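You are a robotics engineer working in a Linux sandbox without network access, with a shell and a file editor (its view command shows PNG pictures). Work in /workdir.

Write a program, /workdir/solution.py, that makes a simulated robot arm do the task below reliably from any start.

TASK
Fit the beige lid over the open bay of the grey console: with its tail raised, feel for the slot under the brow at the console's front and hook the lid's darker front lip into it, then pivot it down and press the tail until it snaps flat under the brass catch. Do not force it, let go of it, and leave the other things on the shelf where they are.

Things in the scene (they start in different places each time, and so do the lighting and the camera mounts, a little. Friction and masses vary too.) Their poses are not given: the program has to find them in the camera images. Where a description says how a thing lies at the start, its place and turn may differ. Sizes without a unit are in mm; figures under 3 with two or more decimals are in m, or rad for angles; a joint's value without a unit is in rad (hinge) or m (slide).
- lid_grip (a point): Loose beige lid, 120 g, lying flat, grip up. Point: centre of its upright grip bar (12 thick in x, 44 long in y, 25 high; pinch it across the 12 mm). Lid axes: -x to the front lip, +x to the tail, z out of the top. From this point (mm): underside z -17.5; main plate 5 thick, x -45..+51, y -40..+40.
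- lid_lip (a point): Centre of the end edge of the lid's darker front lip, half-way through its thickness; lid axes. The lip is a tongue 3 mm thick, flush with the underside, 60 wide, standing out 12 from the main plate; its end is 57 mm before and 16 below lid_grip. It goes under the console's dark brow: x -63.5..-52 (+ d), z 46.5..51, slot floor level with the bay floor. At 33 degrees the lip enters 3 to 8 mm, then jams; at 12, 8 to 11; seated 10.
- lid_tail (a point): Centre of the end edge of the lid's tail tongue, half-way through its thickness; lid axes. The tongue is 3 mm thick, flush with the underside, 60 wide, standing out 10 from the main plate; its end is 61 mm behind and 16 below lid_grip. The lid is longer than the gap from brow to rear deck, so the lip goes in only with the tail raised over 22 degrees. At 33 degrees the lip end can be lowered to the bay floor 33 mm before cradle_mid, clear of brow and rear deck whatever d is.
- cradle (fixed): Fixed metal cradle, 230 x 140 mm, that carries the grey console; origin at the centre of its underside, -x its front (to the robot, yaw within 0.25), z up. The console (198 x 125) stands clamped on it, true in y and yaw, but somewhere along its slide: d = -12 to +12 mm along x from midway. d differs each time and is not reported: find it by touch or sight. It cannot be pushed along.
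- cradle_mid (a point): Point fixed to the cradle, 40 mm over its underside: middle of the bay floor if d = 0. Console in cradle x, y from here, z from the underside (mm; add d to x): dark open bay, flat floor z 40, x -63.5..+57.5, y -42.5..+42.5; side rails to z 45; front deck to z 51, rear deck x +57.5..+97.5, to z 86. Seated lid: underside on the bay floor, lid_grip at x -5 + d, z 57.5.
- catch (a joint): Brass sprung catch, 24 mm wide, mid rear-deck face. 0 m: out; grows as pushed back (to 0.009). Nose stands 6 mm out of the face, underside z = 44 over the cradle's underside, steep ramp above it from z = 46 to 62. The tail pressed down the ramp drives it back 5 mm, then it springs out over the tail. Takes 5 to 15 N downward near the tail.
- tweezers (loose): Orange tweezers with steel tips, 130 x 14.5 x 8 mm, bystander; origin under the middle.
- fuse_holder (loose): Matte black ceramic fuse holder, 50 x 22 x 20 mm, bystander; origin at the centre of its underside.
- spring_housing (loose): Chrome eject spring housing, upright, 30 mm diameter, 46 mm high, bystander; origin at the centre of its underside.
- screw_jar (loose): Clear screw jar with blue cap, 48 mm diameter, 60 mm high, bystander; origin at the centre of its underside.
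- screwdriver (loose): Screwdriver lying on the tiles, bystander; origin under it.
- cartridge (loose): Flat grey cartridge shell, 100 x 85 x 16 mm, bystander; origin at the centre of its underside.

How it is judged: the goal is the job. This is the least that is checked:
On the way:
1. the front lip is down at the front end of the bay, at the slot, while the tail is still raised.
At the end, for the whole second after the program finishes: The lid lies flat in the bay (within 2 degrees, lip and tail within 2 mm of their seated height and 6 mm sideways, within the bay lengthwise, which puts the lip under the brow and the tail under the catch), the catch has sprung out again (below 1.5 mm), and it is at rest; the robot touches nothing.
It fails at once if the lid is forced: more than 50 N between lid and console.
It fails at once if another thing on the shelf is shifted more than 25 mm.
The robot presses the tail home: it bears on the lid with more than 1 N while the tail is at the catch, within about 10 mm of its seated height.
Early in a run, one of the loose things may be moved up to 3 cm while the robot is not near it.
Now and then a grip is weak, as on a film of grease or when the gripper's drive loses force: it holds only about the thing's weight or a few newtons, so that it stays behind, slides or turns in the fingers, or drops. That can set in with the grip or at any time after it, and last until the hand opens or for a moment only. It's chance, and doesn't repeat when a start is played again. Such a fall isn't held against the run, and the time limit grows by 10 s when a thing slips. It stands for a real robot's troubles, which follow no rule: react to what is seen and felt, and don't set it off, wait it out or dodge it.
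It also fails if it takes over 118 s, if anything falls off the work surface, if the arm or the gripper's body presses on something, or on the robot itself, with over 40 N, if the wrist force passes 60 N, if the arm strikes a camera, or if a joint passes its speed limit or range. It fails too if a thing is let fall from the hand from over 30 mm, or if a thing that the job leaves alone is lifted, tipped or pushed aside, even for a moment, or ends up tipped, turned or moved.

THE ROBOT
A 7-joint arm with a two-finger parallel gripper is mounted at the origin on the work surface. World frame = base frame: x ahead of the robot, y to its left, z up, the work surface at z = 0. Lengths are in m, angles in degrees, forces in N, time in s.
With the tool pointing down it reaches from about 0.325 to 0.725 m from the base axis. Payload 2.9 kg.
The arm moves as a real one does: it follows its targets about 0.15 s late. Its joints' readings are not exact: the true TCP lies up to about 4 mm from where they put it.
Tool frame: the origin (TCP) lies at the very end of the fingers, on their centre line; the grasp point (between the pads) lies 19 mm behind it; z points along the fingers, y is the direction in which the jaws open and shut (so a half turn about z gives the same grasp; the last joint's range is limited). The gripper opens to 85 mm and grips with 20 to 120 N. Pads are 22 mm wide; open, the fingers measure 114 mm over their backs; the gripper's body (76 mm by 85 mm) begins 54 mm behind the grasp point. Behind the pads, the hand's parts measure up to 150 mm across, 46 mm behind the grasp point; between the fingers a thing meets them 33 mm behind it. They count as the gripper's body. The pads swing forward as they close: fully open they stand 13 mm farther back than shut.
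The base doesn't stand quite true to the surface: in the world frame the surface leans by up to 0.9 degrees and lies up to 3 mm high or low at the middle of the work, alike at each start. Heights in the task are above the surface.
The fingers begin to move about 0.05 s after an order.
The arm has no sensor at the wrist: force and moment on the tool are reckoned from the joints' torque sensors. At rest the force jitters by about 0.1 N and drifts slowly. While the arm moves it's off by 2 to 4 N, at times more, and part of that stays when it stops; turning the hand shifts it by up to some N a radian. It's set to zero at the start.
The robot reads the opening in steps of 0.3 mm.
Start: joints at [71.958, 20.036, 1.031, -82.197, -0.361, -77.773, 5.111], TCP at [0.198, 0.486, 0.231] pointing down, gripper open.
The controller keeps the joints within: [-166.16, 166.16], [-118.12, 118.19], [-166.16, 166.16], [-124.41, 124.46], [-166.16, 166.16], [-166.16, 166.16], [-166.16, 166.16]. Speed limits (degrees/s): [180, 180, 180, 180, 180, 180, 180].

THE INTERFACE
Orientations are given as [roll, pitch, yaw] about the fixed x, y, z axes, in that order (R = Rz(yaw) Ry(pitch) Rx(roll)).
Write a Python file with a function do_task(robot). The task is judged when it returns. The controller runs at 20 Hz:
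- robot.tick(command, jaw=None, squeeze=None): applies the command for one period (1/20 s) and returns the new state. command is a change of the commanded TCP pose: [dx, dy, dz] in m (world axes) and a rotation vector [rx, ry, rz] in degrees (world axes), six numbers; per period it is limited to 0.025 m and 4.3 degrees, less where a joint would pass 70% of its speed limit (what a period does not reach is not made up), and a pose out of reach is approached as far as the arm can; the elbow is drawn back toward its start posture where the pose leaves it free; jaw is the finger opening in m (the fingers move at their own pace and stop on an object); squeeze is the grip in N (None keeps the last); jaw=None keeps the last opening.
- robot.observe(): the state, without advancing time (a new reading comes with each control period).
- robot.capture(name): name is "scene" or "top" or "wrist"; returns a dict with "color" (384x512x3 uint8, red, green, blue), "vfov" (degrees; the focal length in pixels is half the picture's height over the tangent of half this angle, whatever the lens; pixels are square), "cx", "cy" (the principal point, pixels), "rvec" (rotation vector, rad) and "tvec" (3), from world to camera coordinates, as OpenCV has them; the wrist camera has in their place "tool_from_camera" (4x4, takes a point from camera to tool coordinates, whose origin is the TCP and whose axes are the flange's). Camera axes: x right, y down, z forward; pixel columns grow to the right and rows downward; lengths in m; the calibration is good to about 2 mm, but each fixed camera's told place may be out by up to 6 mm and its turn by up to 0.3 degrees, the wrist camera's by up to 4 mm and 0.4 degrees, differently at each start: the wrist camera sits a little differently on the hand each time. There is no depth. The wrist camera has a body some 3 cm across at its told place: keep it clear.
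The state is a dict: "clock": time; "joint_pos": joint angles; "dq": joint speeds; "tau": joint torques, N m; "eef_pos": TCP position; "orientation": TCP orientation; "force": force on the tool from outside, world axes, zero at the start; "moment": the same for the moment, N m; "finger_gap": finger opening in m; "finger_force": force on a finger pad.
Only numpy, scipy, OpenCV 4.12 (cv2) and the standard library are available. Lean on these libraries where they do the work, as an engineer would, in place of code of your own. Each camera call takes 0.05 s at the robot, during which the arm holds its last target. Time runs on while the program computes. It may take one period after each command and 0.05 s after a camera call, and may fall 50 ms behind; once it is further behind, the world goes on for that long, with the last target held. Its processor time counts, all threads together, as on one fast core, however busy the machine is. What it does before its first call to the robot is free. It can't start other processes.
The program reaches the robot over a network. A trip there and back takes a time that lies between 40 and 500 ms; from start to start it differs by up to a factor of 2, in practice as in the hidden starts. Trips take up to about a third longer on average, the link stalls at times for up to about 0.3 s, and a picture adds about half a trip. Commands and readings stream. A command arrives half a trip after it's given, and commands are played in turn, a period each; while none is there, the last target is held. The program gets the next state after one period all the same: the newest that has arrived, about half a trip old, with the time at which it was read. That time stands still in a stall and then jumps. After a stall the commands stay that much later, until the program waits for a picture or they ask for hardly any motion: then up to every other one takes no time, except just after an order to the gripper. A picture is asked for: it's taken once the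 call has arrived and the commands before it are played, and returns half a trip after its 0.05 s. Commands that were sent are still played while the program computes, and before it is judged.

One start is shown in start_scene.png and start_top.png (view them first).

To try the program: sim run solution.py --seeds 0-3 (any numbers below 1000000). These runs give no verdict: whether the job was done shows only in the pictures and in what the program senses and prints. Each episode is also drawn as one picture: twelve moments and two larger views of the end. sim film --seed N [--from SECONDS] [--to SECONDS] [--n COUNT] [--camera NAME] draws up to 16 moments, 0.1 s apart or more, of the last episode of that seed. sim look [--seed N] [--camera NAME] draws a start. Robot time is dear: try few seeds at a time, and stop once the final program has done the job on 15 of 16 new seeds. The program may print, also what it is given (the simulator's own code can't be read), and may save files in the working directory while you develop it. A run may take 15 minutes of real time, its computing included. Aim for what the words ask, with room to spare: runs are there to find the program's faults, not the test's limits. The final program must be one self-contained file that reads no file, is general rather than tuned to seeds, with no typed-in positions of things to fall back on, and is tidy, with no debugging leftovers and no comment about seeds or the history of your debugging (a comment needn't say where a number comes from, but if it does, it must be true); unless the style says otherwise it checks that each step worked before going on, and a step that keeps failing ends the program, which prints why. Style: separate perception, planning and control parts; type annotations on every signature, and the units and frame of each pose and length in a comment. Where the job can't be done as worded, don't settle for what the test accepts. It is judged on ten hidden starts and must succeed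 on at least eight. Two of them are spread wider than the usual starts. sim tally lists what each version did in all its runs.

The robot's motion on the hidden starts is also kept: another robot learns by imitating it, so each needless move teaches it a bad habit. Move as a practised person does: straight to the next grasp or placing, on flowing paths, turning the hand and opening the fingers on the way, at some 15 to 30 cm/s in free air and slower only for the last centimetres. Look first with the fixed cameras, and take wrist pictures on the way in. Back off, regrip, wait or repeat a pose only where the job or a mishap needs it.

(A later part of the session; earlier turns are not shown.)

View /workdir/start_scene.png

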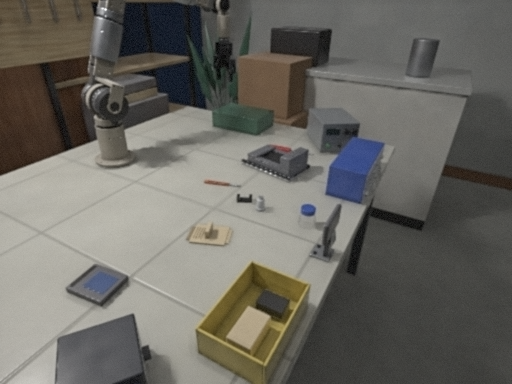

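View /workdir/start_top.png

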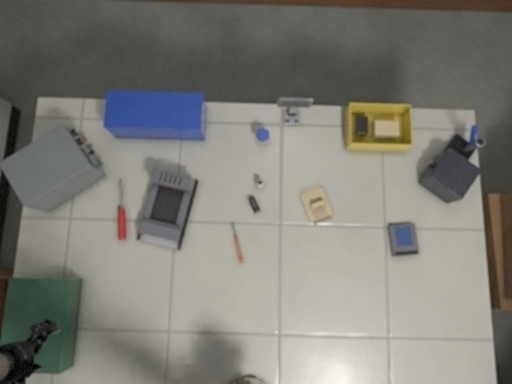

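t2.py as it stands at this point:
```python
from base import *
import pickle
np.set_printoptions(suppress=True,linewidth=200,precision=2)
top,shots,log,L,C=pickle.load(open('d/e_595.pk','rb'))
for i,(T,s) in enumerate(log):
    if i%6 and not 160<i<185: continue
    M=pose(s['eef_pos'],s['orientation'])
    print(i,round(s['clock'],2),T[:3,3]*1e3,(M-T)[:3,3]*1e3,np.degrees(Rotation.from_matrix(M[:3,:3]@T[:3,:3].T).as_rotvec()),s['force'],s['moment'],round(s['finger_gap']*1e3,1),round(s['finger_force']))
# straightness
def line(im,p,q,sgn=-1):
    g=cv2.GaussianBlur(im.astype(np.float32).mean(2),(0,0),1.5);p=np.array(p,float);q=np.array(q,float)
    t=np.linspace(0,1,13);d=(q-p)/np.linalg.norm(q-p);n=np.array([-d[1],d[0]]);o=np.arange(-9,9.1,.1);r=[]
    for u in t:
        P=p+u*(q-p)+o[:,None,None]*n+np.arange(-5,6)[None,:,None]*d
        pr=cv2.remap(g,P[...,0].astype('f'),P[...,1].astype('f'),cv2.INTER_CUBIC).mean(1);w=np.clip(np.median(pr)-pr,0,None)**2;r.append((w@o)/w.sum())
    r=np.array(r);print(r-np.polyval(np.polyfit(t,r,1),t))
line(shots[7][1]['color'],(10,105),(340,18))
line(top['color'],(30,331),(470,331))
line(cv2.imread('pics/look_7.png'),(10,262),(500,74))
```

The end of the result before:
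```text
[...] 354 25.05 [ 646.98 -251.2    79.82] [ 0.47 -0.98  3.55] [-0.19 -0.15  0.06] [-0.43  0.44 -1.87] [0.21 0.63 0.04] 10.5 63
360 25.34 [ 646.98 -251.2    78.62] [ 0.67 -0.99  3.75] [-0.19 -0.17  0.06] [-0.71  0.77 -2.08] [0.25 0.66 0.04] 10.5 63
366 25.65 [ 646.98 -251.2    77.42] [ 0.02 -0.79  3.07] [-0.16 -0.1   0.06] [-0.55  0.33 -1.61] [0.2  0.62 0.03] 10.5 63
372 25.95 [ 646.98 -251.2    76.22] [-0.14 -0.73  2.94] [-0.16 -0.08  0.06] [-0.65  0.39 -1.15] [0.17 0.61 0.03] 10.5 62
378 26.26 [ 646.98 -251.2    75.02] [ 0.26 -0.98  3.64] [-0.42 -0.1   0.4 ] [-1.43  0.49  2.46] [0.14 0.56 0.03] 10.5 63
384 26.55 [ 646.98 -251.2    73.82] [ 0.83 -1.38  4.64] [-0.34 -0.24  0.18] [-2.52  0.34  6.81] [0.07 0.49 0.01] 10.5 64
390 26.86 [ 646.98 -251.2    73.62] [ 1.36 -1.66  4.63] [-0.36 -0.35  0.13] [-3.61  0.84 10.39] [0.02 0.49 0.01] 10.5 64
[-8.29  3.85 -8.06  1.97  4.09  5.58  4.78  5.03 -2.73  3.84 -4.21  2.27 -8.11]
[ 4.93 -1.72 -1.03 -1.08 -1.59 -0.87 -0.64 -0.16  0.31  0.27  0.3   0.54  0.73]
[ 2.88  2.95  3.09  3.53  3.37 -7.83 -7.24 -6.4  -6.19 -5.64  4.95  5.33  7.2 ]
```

```bash
cd /workdir; cat > per.py <<'E'
"""Fit the lid into the console's bay: hook the lip under the brow, pivot, press the tail home.

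Units: metres, degrees, newtons and seconds, unless a comment says otherwise.
A Pose is a 4x4 matrix; "a in b" takes points from frame a to frame b. Frames:
  world    the robot's base, z up.
  tool     origin at the TCP, z along the fingers, y along the jaws' travel.
  lid      origin at the centre of the grip bar, -x to the lip, z out of the top.
  console  origin at the cradle's underside, below cradle_mid shifted by the slide d;
           -x to the front, z up.
"""
from __future__ import annotations

from dataclasses import dataclass, replace
from itertools import product
from typing import Any, Iterator, Sequence

import cv2
import numpy as np
from scipy.optimize import least_squares
from scipy.spatial.transform import Rotation

cv2.setNumThreads(1)

Array = np.ndarray
Pose = np.ndarray
Triple = Sequence[float]
MM = 1e-3  # m


class StepFailed(Exception):
    """A step did not have the result it should have; the message says why."""


# ---------------------------------------------------------------------------- geometry

def pose(position: Triple = (0, 0, 0), rpy: Triple = (0, 0, 0)) -> Pose:
    """Pose from a position (m) and roll, pitch, yaw (degrees), both in the parent frame."""
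    matrix = np.eye(4)
    matrix[:3, :3] = Rotation.from_euler("xyz", rpy, degrees=True).as_matrix()
    matrix[:3, 3] = position
    return matrix


def angles(frame: Pose) -> Array:
    """Roll, pitch, yaw (degrees) of a pose in its parent frame."""
    return Rotation.from_matrix(frame[:3, :3]).as_euler("xyz", degrees=True)


def inverse(frame: Pose) -> Pose:
    return np.linalg.inv(frame)


def transform(frame: Pose, points: Array) -> Array:
    """Points (m) taken from a frame to its parent frame."""
    return points @ frame[:3, :3].T + frame[:3, 3]


def boxes_mm(*rows: Sequence[float]) -> Array:
    """Boxes (n, 3 axes, low/high; m) from rows of x0, x1, y0, y1, z0, z1 in mm."""
    return np.array(rows, float).reshape(-1, 3, 2) * MM


# Lid frame: main plate, lip, tail, grip bar.
LID_BOXES = boxes_mm((-45, 51, -40, 40, -17.5, -12.5), (-57, -45, -30, 30, -17.5, -14.5),
                     (51, 61, -30, 30, -17.5, -14.5), (-6, 6, -22, 22, -12.5, 12.5))
# Console frame: body, front deck, brow, two rails, rear deck, catch.
CONSOLE_BOXES = boxes_mm((-100.5, 97.5, -62.5, 62.5, 10, 40), (-100.5, -63.5, -62.5, 62.5, 40, 51),
                         (-63.5, -52, -62.5, 62.5, 46.5, 51), (-63.5, 57.5, 42.5, 62.5, 40, 45),
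                         (-63.5, 57.5, -62.5, -42.5, 40, 45), (57.5, 97.5, -62.5, 62.5, 40, 86),
                         (51.5, 57.5, -13, 13, 44, 62))


# -------------------------------------------------------------------------- perception

@dataclass(frozen=True)
class Solid:
    """Something that can hide an edge from the camera."""
    frame: Pose   # in world
    boxes: Array  # m, in that frame


@dataclass(frozen=True)
class Edges:
    """Points along a model's edges, in the model's frame."""
    points: Array   # (n, 3) m
    along: Array    # (n, 3) unit direction of the edge
    rising: Array   # (n, 3) unit direction in which the picture's value rises across it
    channel: Array  # (n,) BRIGHTNESS or BEIGENESS
    either: Array   # (n,) True where the value may fall as well as rise

    def where(self, keep: Array) -> Edges:
        return Edges(self.points[keep], self.along[keep], self.rising[keep],
                     self.channel[keep], self.either[keep])


@dataclass(frozen=True)
class Fit:
    """A model fitted to a picture."""
    frame: Pose     # model in world
    support: float  # share of the visible edge points that the picture bears out
    count: int      # number of points borne out


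BRIGHTNESS, BEIGENESS = 0, 1
EdgeRow = tuple[Triple, Triple, Triple, int, bool]  # start, end (mm), rising, channel, either


class View:
    """A calibrated picture."""

    def __init__(self, shot: dict[str, Any], tool: Pose | None = None, gap: float = 0.0) -> None:
        """For the wrist camera: tool is the tool in world, gap the finger opening (m)."""
        self.color: Array = np.asarray(shot["color"], np.float32)
        focal = self.color.shape[0] / 2 / np.tan(np.radians(shot["vfov"]) / 2)  # pixels
        self.intrinsics = np.array([[focal, 0, shot["cx"]], [0, focal, shot["cy"]], [0, 0, 1]])
        self.hand: list[Solid] = []
        if tool is None:
            world_in_camera = pose(shot["tvec"])
            world_in_camera[:3, :3] = Rotation.from_rotvec(shot["rvec"]).as_matrix()
            self.camera: Pose = inverse(world_in_camera)  # in world
        else:
            self.camera = tool @ np.asarray(shot["tool_from_camera"])
            inner, outer = gap / MM / 2 - 5, gap / MM / 2 + 20  # mm, tool y, with a margin
            self.hand = [Solid(tool, boxes_mm((-16, 16, inner, outer, -50, 2),
                                              (-16, 16, -outer, -inner, -50, 2),
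                                              (-20, 20, -80, 80, -110, -42)))]
        self.projection = self.intrinsics @ inverse(self.camera)[:3]
        red, green, blue = cv2.split(self.color)
        total = red + green + blue
        self.channels = (np.log(total / 3 + 20), 2 * (red - blue) / (total + 60))

    def project(self, points: Array) -> Array:
        """Pixels (column, row) of points (m, world)."""
        rays = points @ self.projection[:, :3].T + self.projection[:, 3]
        return rays[..., :2] / rays[..., 2:]

    def sees(self, points: Array, solids: Sequence[Solid]) -> Array:
        """Which points (m, world) are in the picture and behind neither a solid nor the hand."""
        pixels = self.project(points)
        seen = np.all((pixels > 4) & (pixels < np.array(self.color.shape[1::-1]) - 5), axis=1)
        for solid in (*solids, *self.hand):
            to_solid = inverse(solid.frame)
            eye = transform(to_solid, self.camera[:3, 3])
            rays = transform(to_solid, points) - eye + 1e-12
            crossings = (solid.boxes - eye[:, None])[None] / rays[:, None, :, None]
            enter, leave = crossings.min(3).max(2), crossings.max(3).min(2)
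            seen &= ~np.any((enter < np.minimum(leave, 1.0) - 0.002) & (leave > 0), axis=1)
        return seen

    def plan(self, plane: Pose, size: tuple[int, int], step: float) -> Array:
        """The picture redrawn on the xy plane of a pose (in world): columns along x and rows
        along y from its origin, step (m) apart; size is columns, rows."""
        homography = self.projection @ plane[:, [0, 1, 3]] @ np.diag([step, step, 1.0])
        return cv2.warpPerspective(self.color, homography, size, borderMode=cv2.BORDER_REPLICATE,
                                   flags=cv2.INTER_LINEAR | cv2.WARP_INVERSE_MAP)


def sample(image: Array, pixels: Array) -> Array:
    """Interpolated values of a one-channel image at pixels (n, ..., column/row)."""
    grid = pixels.reshape(len(pixels), -1, 2).astype(np.float32)
    values = cv2.remap(image, grid, None, cv2.INTER_LINEAR, borderMode=cv2.BORDER_REPLICATE)
    return values.reshape(pixels.shape[:-1])


def make_edges(rows: Sequence[EdgeRow]) -> Edges:
    """Points about 5 mm apart along straight edges."""
    samples = []
    for start, end, rising, channel, either in rows:
        span = np.subtract(end, start)
        length = np.linalg.norm(span)
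        count = max(1, int(length / 5))
        samples += [((start + span * (i + 0.5) / count) * MM, span / length, rising, channel, either)
                    for i in range(count)]
    return Edges(*(np.array(column) for column in zip(*samples)))


def lid_edges(eye: Array) -> Edges:
    """The lid's outline as seen from eye (m, lid frame), and its stripes. Rows: mm, lid frame."""
    corners = [(-57, -30), (-45, -30), (-45, -40), (51, -40), (51, -30), (61, -30)]
    corners += [(x, -y) for x, y in reversed(corners)]
    rows: list[EdgeRow] = []
    for a, b in zip(corners, corners[1:] + corners[:1]):
        inward = np.array([np.sign(a[1] - b[1]), np.sign(b[0] - a[0]), 0.0])
        top = -12.5 if 40 in (abs(a[1]), abs(b[1])) else -14.5
        side_shows = inward[:2] @ (eye[:2] / MM - a) < 0
        z = -17.5 if side_shows else top
        rows.append(((*a, z), (*b, z), inward, BEIGENESS, False))
    rows.append(((-45, -28, -12.5), (-45, 28, -12.5), (1, 0, 0), BRIGHTNESS, False))
    for x, side in product(STRIPES, (-1, 1)):
        rows.append(((x + SW * side, -22, -12.3), (x + SW * side, 22, -12.3), (side, 0, 0), BRIGHTNESS, False))
        rows.append(((x - 1, SL * side, -12.3), (x + 1, SL * side, -12.3), (0, side, 0), BRIGHTNESS, False))
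    return make_edges(rows)

STRIPES=(-37,-29,-21,-13);SW=1.5;SL=25

def console_edges(eye: Array) -> Edges:
    """The console's clear edges as seen from eye (m, console frame). Rows: mm, console frame."""
    near = 1 if eye[1] > 0 else -1
    rows = [((-52, -41, 51), (-52, 41, 51), (-1, 0, 0), False),
            ((-63.5, -60, 51), (-63.5, 60, 51), (-1, 0, 0), False),
            ((-100.5, -58, 51), (-100.5, 58, 51), (-1, 0, 0), True),
            ((-46, 42.5, 45), (55, 42.5, 45), (0, 1, 0), False),
            ((-46, -42.5, 45), (55, -42.5, 45), (0, -1, 0), False),
            ((57.5, -40, 40), (57.5, 40, 40), (1, 0, 0), False),
            ((97.5, -60, 86), (97.5, 60, 86), (1, 0, 0), True),
            ((-98, -62.5 * near, 51), (-54, -62.5 * near, 51), (0, 1, 0), True),
            ((-48, -62.5 * near, 45), (55, -62.5 * near, 45), (0, 1, 0), True),
            ((-63, 62.5 * near, 51), (-53, 62.5 * near, 51), (0, near, 0), False)]
    return make_edges([(a, b, rising, BRIGHTNESS, either) for a, b, rising, either in rows])


def edge_slopes(view: View, frame: Pose, edges: Edges, offsets: Array) -> tuple[Array, Array, Array]:
    """For each edge point of a model at frame (in world): its pixel, the unit normal there, and
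    the picture's rise per pixel at the offsets (pixels) along that normal."""
    pixels = view.project(transform(frame, edges.points))
    tangent = view.project(transform(frame, edges.points + MM * edges.along)) - pixels
    tangent /= np.linalg.norm(tangent, axis=1, keepdims=True)
    normal = tangent[:, ::-1] * (-1, 1)
    uphill = view.project(transform(frame, edges.points + MM * edges.rising)) - pixels
    normal *= np.sign(np.sum(normal * uphill, axis=1, keepdims=True))
    strip = (pixels[:, None, None] + offsets[:, None, None] * normal[:, None, None]
             + np.linspace(-1.5, 1.5, 4)[:, None] * tangent[:, None, None])
    step = 0.75 * normal[:, None, None]
    rises = [(sample(image, strip + step) - sample(image, strip - step)).mean(2) / 1.5
             for image in view.channels]
    slopes = np.where(edges.channel[:, None] == BRIGHTNESS, *rises)
    return pixels, normal, np.where(edges.either[:, None], np.abs(slopes), slopes)


def match_edges(view: View, frame: Pose, edges: Edges, reach: float) -> tuple[Array, Array, Array]:
    """The picture's edge within reach (pixels) of each point: pixel, normal, and whether found."""
    offsets = np.arange(-reach, reach + 0.25, 0.5)
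    pixels, normal, slopes = edge_slopes(view, frame, edges, offsets)
    best = np.argmax(slopes[:, 1:-1] * (1 - 0.4 * (offsets[1:-1] / reach) ** 2), axis=1) + 1
    before, peak, after = (slopes[np.arange(len(best)), best + k] for k in (-1, 0, 1))
    fraction = np.clip(0.5 * (after - before) / np.maximum(2 * peak - before - after, 1e-6), -1, 1)
    return pixels + (offsets[best] + 0.5 * fraction)[:, None] * normal, normal, peak > 0.02


def nudged(frame: Pose, change: Array) -> Pose:
    """A pose moved along (m) and turned about (degrees) its own axes."""
    return frame @ pose(change[:3], change[3:])


def shift_onto_edges(view: View, frame: Pose, edges: Edges, reach: int) -> Pose:
    """The model (in world) moved across the picture, by up to reach pixels, to where its edges
    are best borne out."""
    offsets = np.arange(-1.5 * reach - 2, 1.5 * reach + 2)
    _, normal, slopes = edge_slopes(view, frame, edges, offsets)
    evidence = cv2.dilate(np.clip(slopes, 0, 0.12), np.ones((1, 3), np.uint8))
    evidence[edges.either] *= 0.5
    shifts = np.array(list(product(range(-reach, reach + 1), repeat=2)))
    index = np.rint(normal @ shifts.T - offsets[0]).astype(int)
    shift = shifts[np.argmax(np.take_along_axis(evidence, index, axis=1).sum(0))]
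    middle = transform(frame, edges.points.mean(0))
    depth = transform(inverse(view.camera), middle)[2]
    return pose(view.camera[:3, :2] @ shift * depth / view.intrinsics[0, 0]) @ frame


def fit_model(view: View, start: Pose, edges: Edges, spread: Array, reaches: Sequence[float]) -> Fit:
    """Fit a model's edges to the picture, from start (in world). spread is the doubt about start
    along (m) and about (degrees) its own axes; reaches are the search widths (pixels) in turn."""
    scaled = np.zeros(6)

    def misfit(trial: Array, points: Array, found: Array, normal: Array, tolerance: float) -> Array:
        pixels = view.project(transform(nudged(start, trial * spread), points))
        error = np.sum((pixels - found) * normal, axis=1) / tolerance
        return np.concatenate([np.sign(error) * np.sqrt(np.log1p(error ** 2)), trial])

    if len(edges.points) < 20:
        return Fit(start, 0.0, 0)
    for reach in reaches:
        found, normal, ok = match_edges(view, nudged(start, scaled * spread), edges, reach)
        scaled = least_squares(misfit, scaled, method="lm", max_nfev=56, xtol=1e-3, ftol=1e-3,
                               args=(edges.points[ok], found[ok], normal[ok], reach / 4)).x
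    frame = nudged(start, scaled * spread)
    found, normal, ok = match_edges(view, frame, edges, 3)
    ok &= np.abs(np.sum((view.project(transform(frame, edges.points)) - found) * normal, axis=1)) < 1
    return Fit(frame, float(ok.mean()), int(ok.sum()))


def visible_lid(view: View, lid: Pose, others: Sequence[Solid] = ()) -> Edges:
    """The edges that show of a lid at that pose (in world)."""
    edges = lid_edges(transform(inverse(lid), view.camera[:3, 3]))
    return edges.where(view.sees(transform(lid, edges.points), [Solid(lid, LID_BOXES), *others]))


def visible_console(view: View, console: Pose, others: Sequence[Solid] = ()) -> Edges:
    """The edges that show of a console at that pose (in world)."""
    edges = console_edges(transform(inverse(console), view.camera[:3, 3]))
    return edges.where(view.sees(transform(console, edges.points), [Solid(console, CONSOLE_BOXES), *others]))
E
cat > dbg.py <<'E'
import numpy as np,cv2
def draw(P,v,items,k=3,crop=(60,340,0,512)):
    im=cv2.resize(v.color[...,::-1].astype(np.uint8),None,fx=k,fy=k,interpolation=cv2.INTER_CUBIC)
    for fr,e in items:
        if len(e.points)==0: continue
        f,n,ok=P.match_edges(v,fr,e,3);px=v.project(P.transform(fr,e.points));r=np.sum((f-px)*n,1)
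        for p,o,rr in zip(px,ok,r): cv2.circle(im,tuple(np.rint((p+.5)*k-.5).astype(int)),2,(0,255,0) if o and abs(rr)<1 else (0,0,255),-1)
    return im[crop[0]*k:crop[1]*k,crop[2]*k:crop[3]*k]
def resid(P,v,fr,e):
    f,n,ok=P.match_edges(v,fr,e,3);px=v.project(P.transform(fr,e.points));r=np.sum((f-px)*n,1)
    g={}
    for p,a,ri,c,o,rr in zip(e.points,e.along,e.rising,e.channel,ok,r):
        ax=1 if abs(a[0])>.5 else 0
        if o: g.setdefault(('xy'[ax],round(p[ax]*1e3,1),int(ri[ax])),[]).append(rr*ri[ax])
    print('   ',' '.join(f"{k[0]}{k[1]}:{np.median(x):+.2f}" for k,x in sorted(g.items())))
E
cat > t3.py <<'E'
import per as P,pickle,time
from per import *
from dbg import *
np.set_printoptions(suppress=True,linewidth=200,precision=2)
ims=[]
for fn in ('d/e_595.pk','d/e_671.pk'):
  top,shots,log,L,C=pickle.load(open(fn,'rb'))
  for n,c,s,_ in shots:
    T=pose(s['eef_pos'],s['orientation']);v=View(c,T,s['finger_gap']);it=[];others=[];t=time.time()
    held=0.008<s['finger_gap']<0.013
    if n in('lid130','lid70') or held:
        l=T@inverse(pose((0,0,-0.0025),(180,0,90))) if held else L@pose((0,0,0.0175))
        l=shift_onto_edges(v,l,visible_lid(v,l),12 if held else 45)
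        f=fit_model(v,l,visible_lid(v,l),np.array([.005,.005,.005,2,.5,.5 if held else 5]),(5,3,2))
        r=inverse(T)@f.frame if held else f.frame
        if held: r=pose(rpy=(180,0,90))@r
        print(n,'lid',r[:3,3]*1e3,angles(r),round(f.support,2),f.count,round(time.time()-t,3));resid(P,v,f.frame,visible_lid(v,f.frame))
        it.append((f.frame,visible_lid(v,f.frame)));others=[Solid(f.frame,LID_BOXES+np.array([-.002,.002]))]
    if n[:3] in('con','tou'):
        t=time.time();c0=shift_onto_edges(v,C,visible_console(v,C,others),25)
        f=fit_model(v,c0,visible_console(v,c0,others),np.array([.01,.01,.006,.7,.7,3]),(8,4,2))
        print(n,'con',f.frame[:3,3]*1e3,angles(f.frame),round(f.support,2),f.count,round(time.time()-t,3));resid(P,v,f.frame,visible_console(v,f.frame,others))
        if held: 
            r=inverse(f.frame)@it[0][0];print('      lip',transform(r,np.array([-.057,0,-.0175]))*1e3,angles(r))
        it.append((f.frame,visible_console(v,f.frame,others)))
    if n in('lid70','con75'): ims.append(draw(P,v,it,2))
cv2.imwrite('m.png',np.vstack([np.hstack(ims[:2]),np.hstack(ims[2:])]))
E
python3 t3.py
```

View /workdir/m.png

```text
lid130 lid [600.58 228.22  -3.21] [  0.45  -0.13 -59.01] 0.4 64 0.121
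    x-57.0:-0.17 x-45.0:+0.32 x-38.5:+0.46 x-35.5:+0.51 x-30.5:+0.08 x-27.5:+0.04 x-22.5:-0.14 x-19.5:-0.38 x-14.5:-0.69 x-11.5:-0.47 x61.0:+2.24 y25.0:+0.00
lid70 lid [599.59 226.21  -2.01] [  0.21   0.07 -58.91] 0.43 62 0.063
    x-57.0:-0.70 x-45.0:+0.15 x-38.5:+0.18 x-35.5:+0.59 x-30.5:+0.11 x-27.5:+0.42 x-22.5:-0.08 x-19.5:-0.15 x-14.5:-0.47 x-11.5:-0.23 y25.0:-0.02
closed lid [-2.06 -7.63 -3.13] [0.61 0.01 0.39] 0.72 56 0.017
    x-57.0:-0.18 x-45.0:+0.65 x-38.5:+0.09 x-35.5:+0.56 x-30.5:-0.48 x-27.5:-0.28 x-22.5:-1.08 x-19.5:-1.03 x-14.5:-2.01 x-11.5:-1.91 y25.0:-1.33 y30.0:-0.57 y40.0:+0.07
lifted lid [-0.34 -4.58  6.47] [ 0.45 -1.07  0.49] 0.73 57 0.027
    x-57.0:+0.50 x-45.0:+0.17 x-38.5:-0.77 x-35.5:-0.68 x-30.5:-2.15 x-27.5:-2.23 x-22.5:-3.00 x-14.5:-2.56 x51.0:+3.00 x61.0:+0.08 y25.0:+0.25 y30.0:-0.03 y40.0:-0.02
con130 lid [-2.04 -4.52  1.45] [1.96 0.   0.29] 0.51 42 0.018
    x-57.0:-0.48 x-45.0:+2.03 x-38.5:+0.90 x-35.5:+1.11 x-30.5:-0.13 x-27.5:-0.13 x-22.5:-1.03 x-19.5:-1.32 x-14.5:-2.49 x-11.5:-2.37 y25.0:-3.00 y30.0:-0.86 y40.0:+0.08
con130 con [ 634.06 -259.16   -2.73] [  0.29  -1.06 -14.21] 0.85 83 0.028
    x-100.5:+0.09 x-63.5:-1.04 x-52.0:+0.16 x57.5:-0.12 x97.5:+0.05 y-42.5:+0.07 y42.5:-0.03 y62.5:+0.55
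      lip [-32.75   9.25 131.46] [  1.32 -29.01   0.04]
con75 lid [-1.85 -3.62  4.02] [0.69 0.08 0.11] 0.51 42 0.018
    x-57.0:-0.15 x-45.0:+2.50 x-38.5:+1.14 x-35.5:+1.29 x-30.5:-0.17 x-27.5:-0.19 x-22.5:-1.36 x-19.5:-1.68 x-14.5:-2.73 x-11.5:-2.92 y25.0:-3.00 y30.0:-0.55 y40.0:+0.16
con75 con [ 634.24 -255.48   -3.25] [  0.02  -0.8  -13.85] 0.79 61 0.026
    x-100.5:+0.06 x-63.5:-1.22 x-52.0:+0.24 x57.5:+0.07 x97.5:-0.05 y42.5:-0.03 y62.5:+1.06
      lip [-29.29   3.63  79.51] [  0.41 -32.27  -0.85]
con55 lid [-1.8  -3.42  4.72] [0.93 0.02 0.07] 0.52 43 0.019
    x-57.0:-0.11 x-45.0:+2.57 x-38.5:+1.19 x-35.5:+1.29 x-30.5:-0.20 x-27.5:-0.20 x-22.5:-1.59 x-19.5:-1.81 x-14.5:-3.00 x-11.5:-3.00 y25.0:-2.90 y30.0:-0.62 y40.0:+0.12
con55 con [ 634.77 -256.69   -2.1 ] [ -0.06  -0.78 -13.91] 0.82 55 0.026
    x-100.5:+0.03 x-63.5:-1.38 x-52.0:+0.16 x57.5:+0.03 x97.5:-0.08 y42.5:-0.02 y62.5:+0.85
      lip [-31.74   4.92  58.02] [  0.78 -32.25  -0.88]
touch lid [-1.94 -3.09  5.95] [-0.04  0.17  0.3 ] 0.54 44 0.021
    x-57.0:-0.14 x-45.0:+2.61 x-38.5:+1.12 x-35.5:+1.40 x-30.5:-0.07 x-27.5:-0.19 x-22.5:-1.48 x-19.5:-1.84 x-14.5:-3.00 x-11.5:-2.93 y25.0:-3.00 y30.0:-0.85 y40.0:+0.09
touch con [ 635.22 -256.52   -1.41] [  0.12  -0.66 -13.92] 0.77 44 0.027
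    x-100.5:+0.02 x-63.5:-1.57 x-52.0:+0.24 x57.5:+0.27 x97.5:+0.00 y42.5:-0.01 y62.5:+2.24
      lip [-29.76   3.69  37.74] [ -0.73 -32.79  -0.34]
lid130 lid [ 700.05 -147.93   -8.76] [  0.37   0.14 -79.09] 0.63 102 0.084
    x-57.0:-0.34 x-45.0:+0.27 x-38.5:+0.29 x-35.5:+0.52 x-30.5:+0.10 x-27.5:+0.21 x-22.5:-0.16 x-19.5:-0.13 x-14.5:-0.61 x-11.5:-0.28 y-25.0:+2.12 y25.0:-3.00 y30.0:-2.21 y40.0:+0.06
lid70 lid [ 698.71 -148.05   -4.53] [  0.56   0.32 -79.17] 0.62 100 0.054
    x-57.0:-0.59 x-45.0:+0.26 x-38.5:+0.25 x-35.5:+0.63 x-30.5:+0.05 x-27.5:+0.31 x-22.5:-0.04 x-19.5:-0.07 x-14.5:-0.66 x-11.5:-0.23 y25.0:-3.00 y30.0:-2.10 y40.0:+0.05
con130 con [644.25 128.34  -1.82] [ 0.19 -1.22 12.64] 0.84 114 0.035
    x-100.5:+0.09 x-63.5:-1.09 x-52.0:+0.11 x57.5:-0.01 x97.5:-0.02 y-62.5:-0.17 y-42.5:+0.13 y42.5:-0.03 y62.5:+0.52
con75 con [635.86 128.82   6.23] [ 0.25  3.36 12.05] 0.92 80 0.032
    x-100.5:-0.89 x-63.5:-0.04 x-52.0:+0.43 x57.5:+0.60 x97.5:-0.12 y42.5:-0.04 y62.5:-0.08
con55 con [644.83 128.76   0.34] [ 0.45 -1.27 12.73] 0.77 59 0.03
    x-100.5:+0.04 x-63.5:-1.41 x-52.0:+0.09 x57.5:-0.12 x97.5:-0.04 y42.5:-0.02 y62.5:+1.06
touch con [639.43 129.52   5.01] [ 0.2   1.3  11.99] 0.91 59 0.026
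    x-100.5:-0.14 x-63.5:-0.33 x-52.0:+0.52 x57.5:+0.29 x97.5:-0.17 y42.5:-0.02 y62.5:+0.56
```

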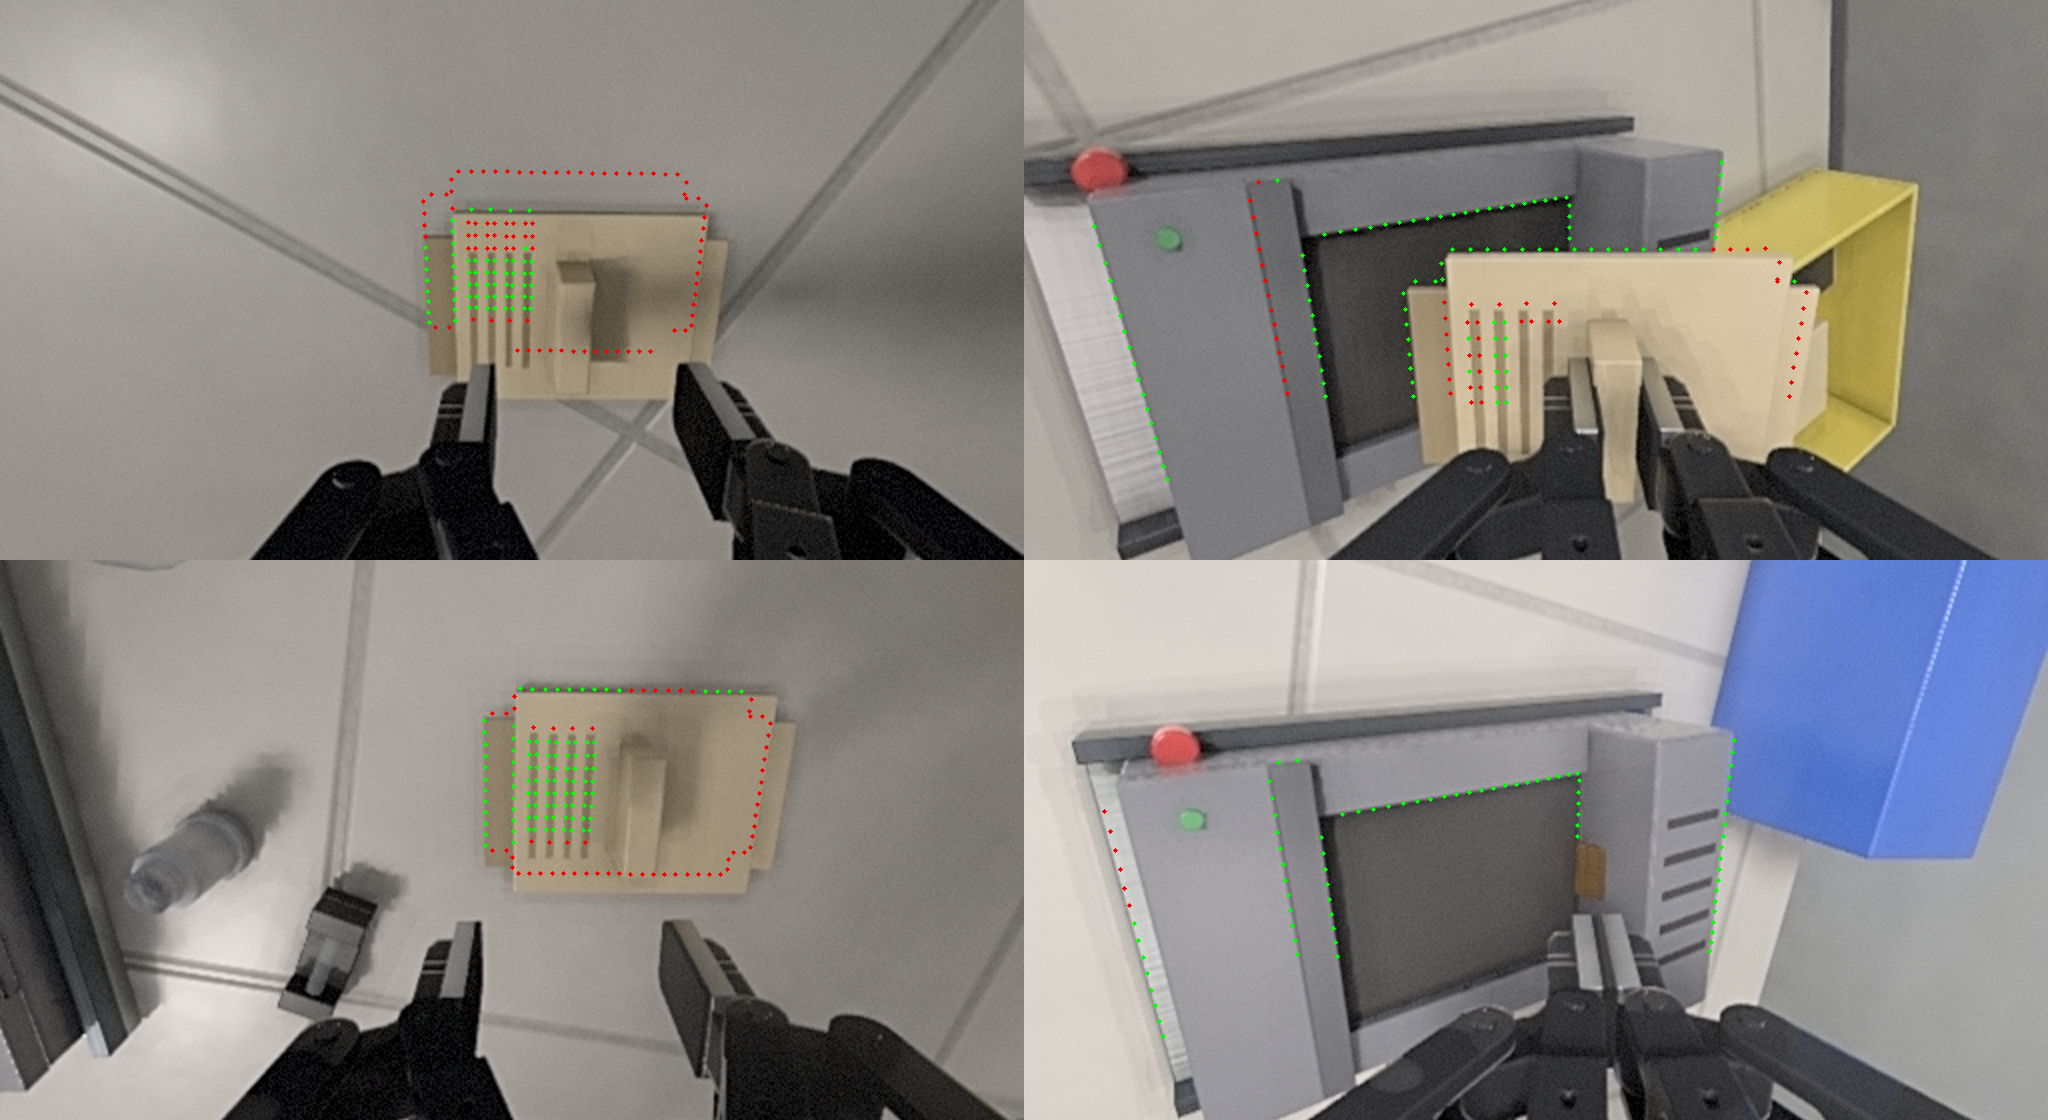

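```bash
cd /workdir; sed -i 's/(-20, 20, -80, 80, -110, -42)/(-20, 20, -30, 30, -110, -52), (-14, 14, -80, 80, -110, -42)/' per.py; cat > t4.py <<'E'
import per as P,pickle,time
from per import *
from dbg import *
np.set_printoptions(suppress=True,linewidth=200,precision=2)
P.STRIPES=()
def peaks(pr,x0,st,th):
    d=np.gradient(cv2.GaussianBlur(pr[None].astype('f'),(0,0),2)[0]);a=abs(d)
    return [(round(x0+i*st,1),int(np.sign(d[i]))) for i in range(1,len(d)-1) if a[i]>th and a[i]>=a[i-1] and a[i]>a[i+1]]
for fn in ('d/e_595.pk','d/e_671.pk'):
  top,shots,log,L,C=pickle.load(open(fn,'rb'))
  for n,c,s,_ in shots:
    T=pose(s['eef_pos'],s['orientation']);v=View(c,T,s['finger_gap'])
    held=0.008<s['finger_gap']<0.013
    if n in('lid130','lid70') or held:
        l=T@inverse(pose((0,0,0.004),(180,0,90))) if held else L@pose((0,0,0.0175))
        l=shift_onto_edges(v,l,visible_lid(v,l),12 if held else 45)
        f=fit_model(v,l,visible_lid(v,l),np.array([.005,.005,.008,1,.5,.5 if held else 5]),(10,5,3,2))
        r=inverse(T)@f.frame if held else f.frame
        if held: r=pose(rpy=(180,0,90))@r
        print(n,'lid',r[:3,3]*1e3,angles(r),round(f.support,2),f.count);resid(P,v,f.frame,visible_lid(v,f.frame))
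        im=v.plan(f.frame@pose((-.05,-.035,-.0125)),(450,700),1e-4).mean(2)
        print('     ',peaks(im[400:550].mean(0),-50,.1,1.0),peaks(im[:,110:130].mean(1),-35,.1,.8))
E
python3 t4.py
```

```text
lid130 lid [592.93 219.61  24.15] [ -0.95  -0.16 -58.6 ] 0.84 70
    x-57.0:+0.30 x-45.0:-0.25 x51.0:+1.04 x61.0:-0.14 y-40.0:-0.32 y-30.0:+0.53 y30.0:+0.02 y40.0:+0.07
      [(-45.1, 1), (-39.3, -1), (-36.4, 1), (-32.5, -1), (-29.6, 1), (-25.7, -1), (-22.8, 1), (-18.9, -1), (-15.9, 1)] [(-23.9, -1), (24.5, 1)]
lid70 lid [592.14 217.85  21.97] [ -0.46  -0.11 -58.56] 0.89 55
    x-57.0:+0.28 x-45.0:-0.44 x51.0:+1.09 x61.0:-0.12 y-40.0:-0.02 y30.0:+0.04 y40.0:+0.03
      [(-45.2, 1), (-39.3, -1), (-36.2, 1), (-32.3, -1), (-29.2, 1), (-25.3, -1), (-22.4, 1), (-18.3, -1), (-15.3, 1)] [(-22.8, 1), (24.9, 1)]
closed lid [ 0.46 -4.17  7.67] [ 1.14 -0.24  0.31] 0.91 51
    x-57.0:+0.18 x-45.0:-0.34 x51.0:+1.61 x61.0:-0.00 y30.0:+0.29 y40.0:-0.04
      [(-45.1, 1), (-39.4, -1), (-36.3, 1), (-32.3, -1), (-29.4, 1), (-25.3, -1), (-22.4, 1), (-18.3, -1), (-15.4, 1), (-11.3, -1), (-7.3, -1)] [(-34.5, -1), (-32.9, 1), (-22.2, 1), (25.2, 1)]
lifted lid [ 0.18 -4.52  6.68] [ 0.4  -0.46  0.32] 0.88 49
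    x-57.0:+0.18 x-45.0:-0.26 x51.0:+2.69 x61.0:-0.02 y30.0:+0.08 y40.0:-0.02
      [(-45.1, 1), (-39.3, -1), (-36.2, 1), (-32.2, -1), (-29.2, 1), (-25.1, -1), (-22.2, 1), (-18.1, -1), (-15.1, 1), (-11.0, -1)] [(-31.6, 1), (-30.7, -1), (-26.8, 1), (-22.3, 1), (25.1, 1)]
con130 lid [ 1.38 -0.59 13.87] [ 1.03 -0.09  0.14] 0.54 31
    x-57.0:-0.88 x-45.0:+0.09 y30.0:+0.16 y40.0:+0.04
      [(-44.9, 1), (-39.6, -1), (-36.7, 1), (-32.8, -1), (-30.0, 1), (-26.0, -1), (-23.2, 1), (-19.3, -1), (-16.4, 1), (-12.5, -1), (-7.4, -1), (-6.0, 1)] [(-30.6, 1), (-29.1, -1), (-21.1, 1), (24.2, 1)]
con75 lid [ 0.12 -1.34 11.14] [0.77 0.13 0.16] 0.54 31
    x-57.0:-0.17 x-45.0:+1.50 x51.0:-0.02 y30.0:+0.30 y40.0:-0.12
      [(-44.1, 1), (-38.7, -1), (-35.7, 1), (-31.8, -1), (-28.9, 1), (-24.8, -1), (-22.2, 1), (-18.0, -1), (-15.1, 1), (-11.1, -1), (-5.9, -1)] [(-31.7, 1), (-29.6, -1), (-22.2, 1), (-20.6, -1), (23.9, 1)]
con55 lid [ 0.55 -0.72 13.27] [ 0.41  0.09 -0.09] 0.6 34
    x-57.0:-0.14 x-45.0:+1.33 x61.0:-0.11 y30.0:+0.09 y40.0:-0.01
      [(-44.2, 1), (-38.9, -1), (-36.0, 1), (-32.1, -1), (-29.2, 1), (-25.2, -1), (-22.6, 1), (-18.5, -1), (-15.7, 1), (-11.6, -1), (-6.6, -1), (-5.4, 1)] [(-30.6, 1), (-28.5, -1), (-23.1, -1), (-21.2, 1), (24.0, 1)]
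touch lid [-0.5  -1.5  11.17] [0.21 0.22 0.34] 0.63 36
    x-57.0:-0.05 x-45.0:+1.97 x51.0:-0.10 y30.0:-0.22 y40.0:+0.04
      [(-43.8, 1), (-38.4, -1), (-35.3, 1), (-31.4, -1), (-28.6, 1), (-24.6, -1), (-21.8, 1), (-17.8, -1), (-14.8, 1), (-10.4, -1), (-5.4, -1)] [(-31.1, 1), (-29.5, -1), (-28.2, -1), (-23.7, -1), (-21.6, 1), (23.6, 1)]
lid130 lid [ 702.12 -148.26   19.47] [ -0.23  -0.08 -78.87] 0.51 45
    x-57.0:+0.30 x-45.0:-0.25 x61.0:+0.08 y-30.0:-0.29 y30.0:-0.96 y40.0:+0.07
      [(-45.1, 1), (-39.4, -1), (-36.5, 1), (-32.6, -1), (-29.2, 1), (-25.2, -1), (-22.3, 1), (-18.5, -1), (-15.3, 1)] [(-25.3, -1), (23.8, 1)]
lid70 lid [ 700.84 -148.32   18.11] [  0.02  -0.   -79.22] 0.62 55
    x-57.0:+0.18 x-45.0:-0.46 x51.0:+0.53 x61.0:-0.05 y-40.0:-0.53 y-30.0:-0.19 y30.0:-0.90 y40.0:+0.04
      [(-45.2, 1), (-39.4, -1), (-36.4, 1), (-32.5, -1), (-29.5, 1), (-25.4, -1), (-22.5, 1), (-18.5, -1), (-15.4, 1)] [(-25.5, -1), (24.3, 1)]
```

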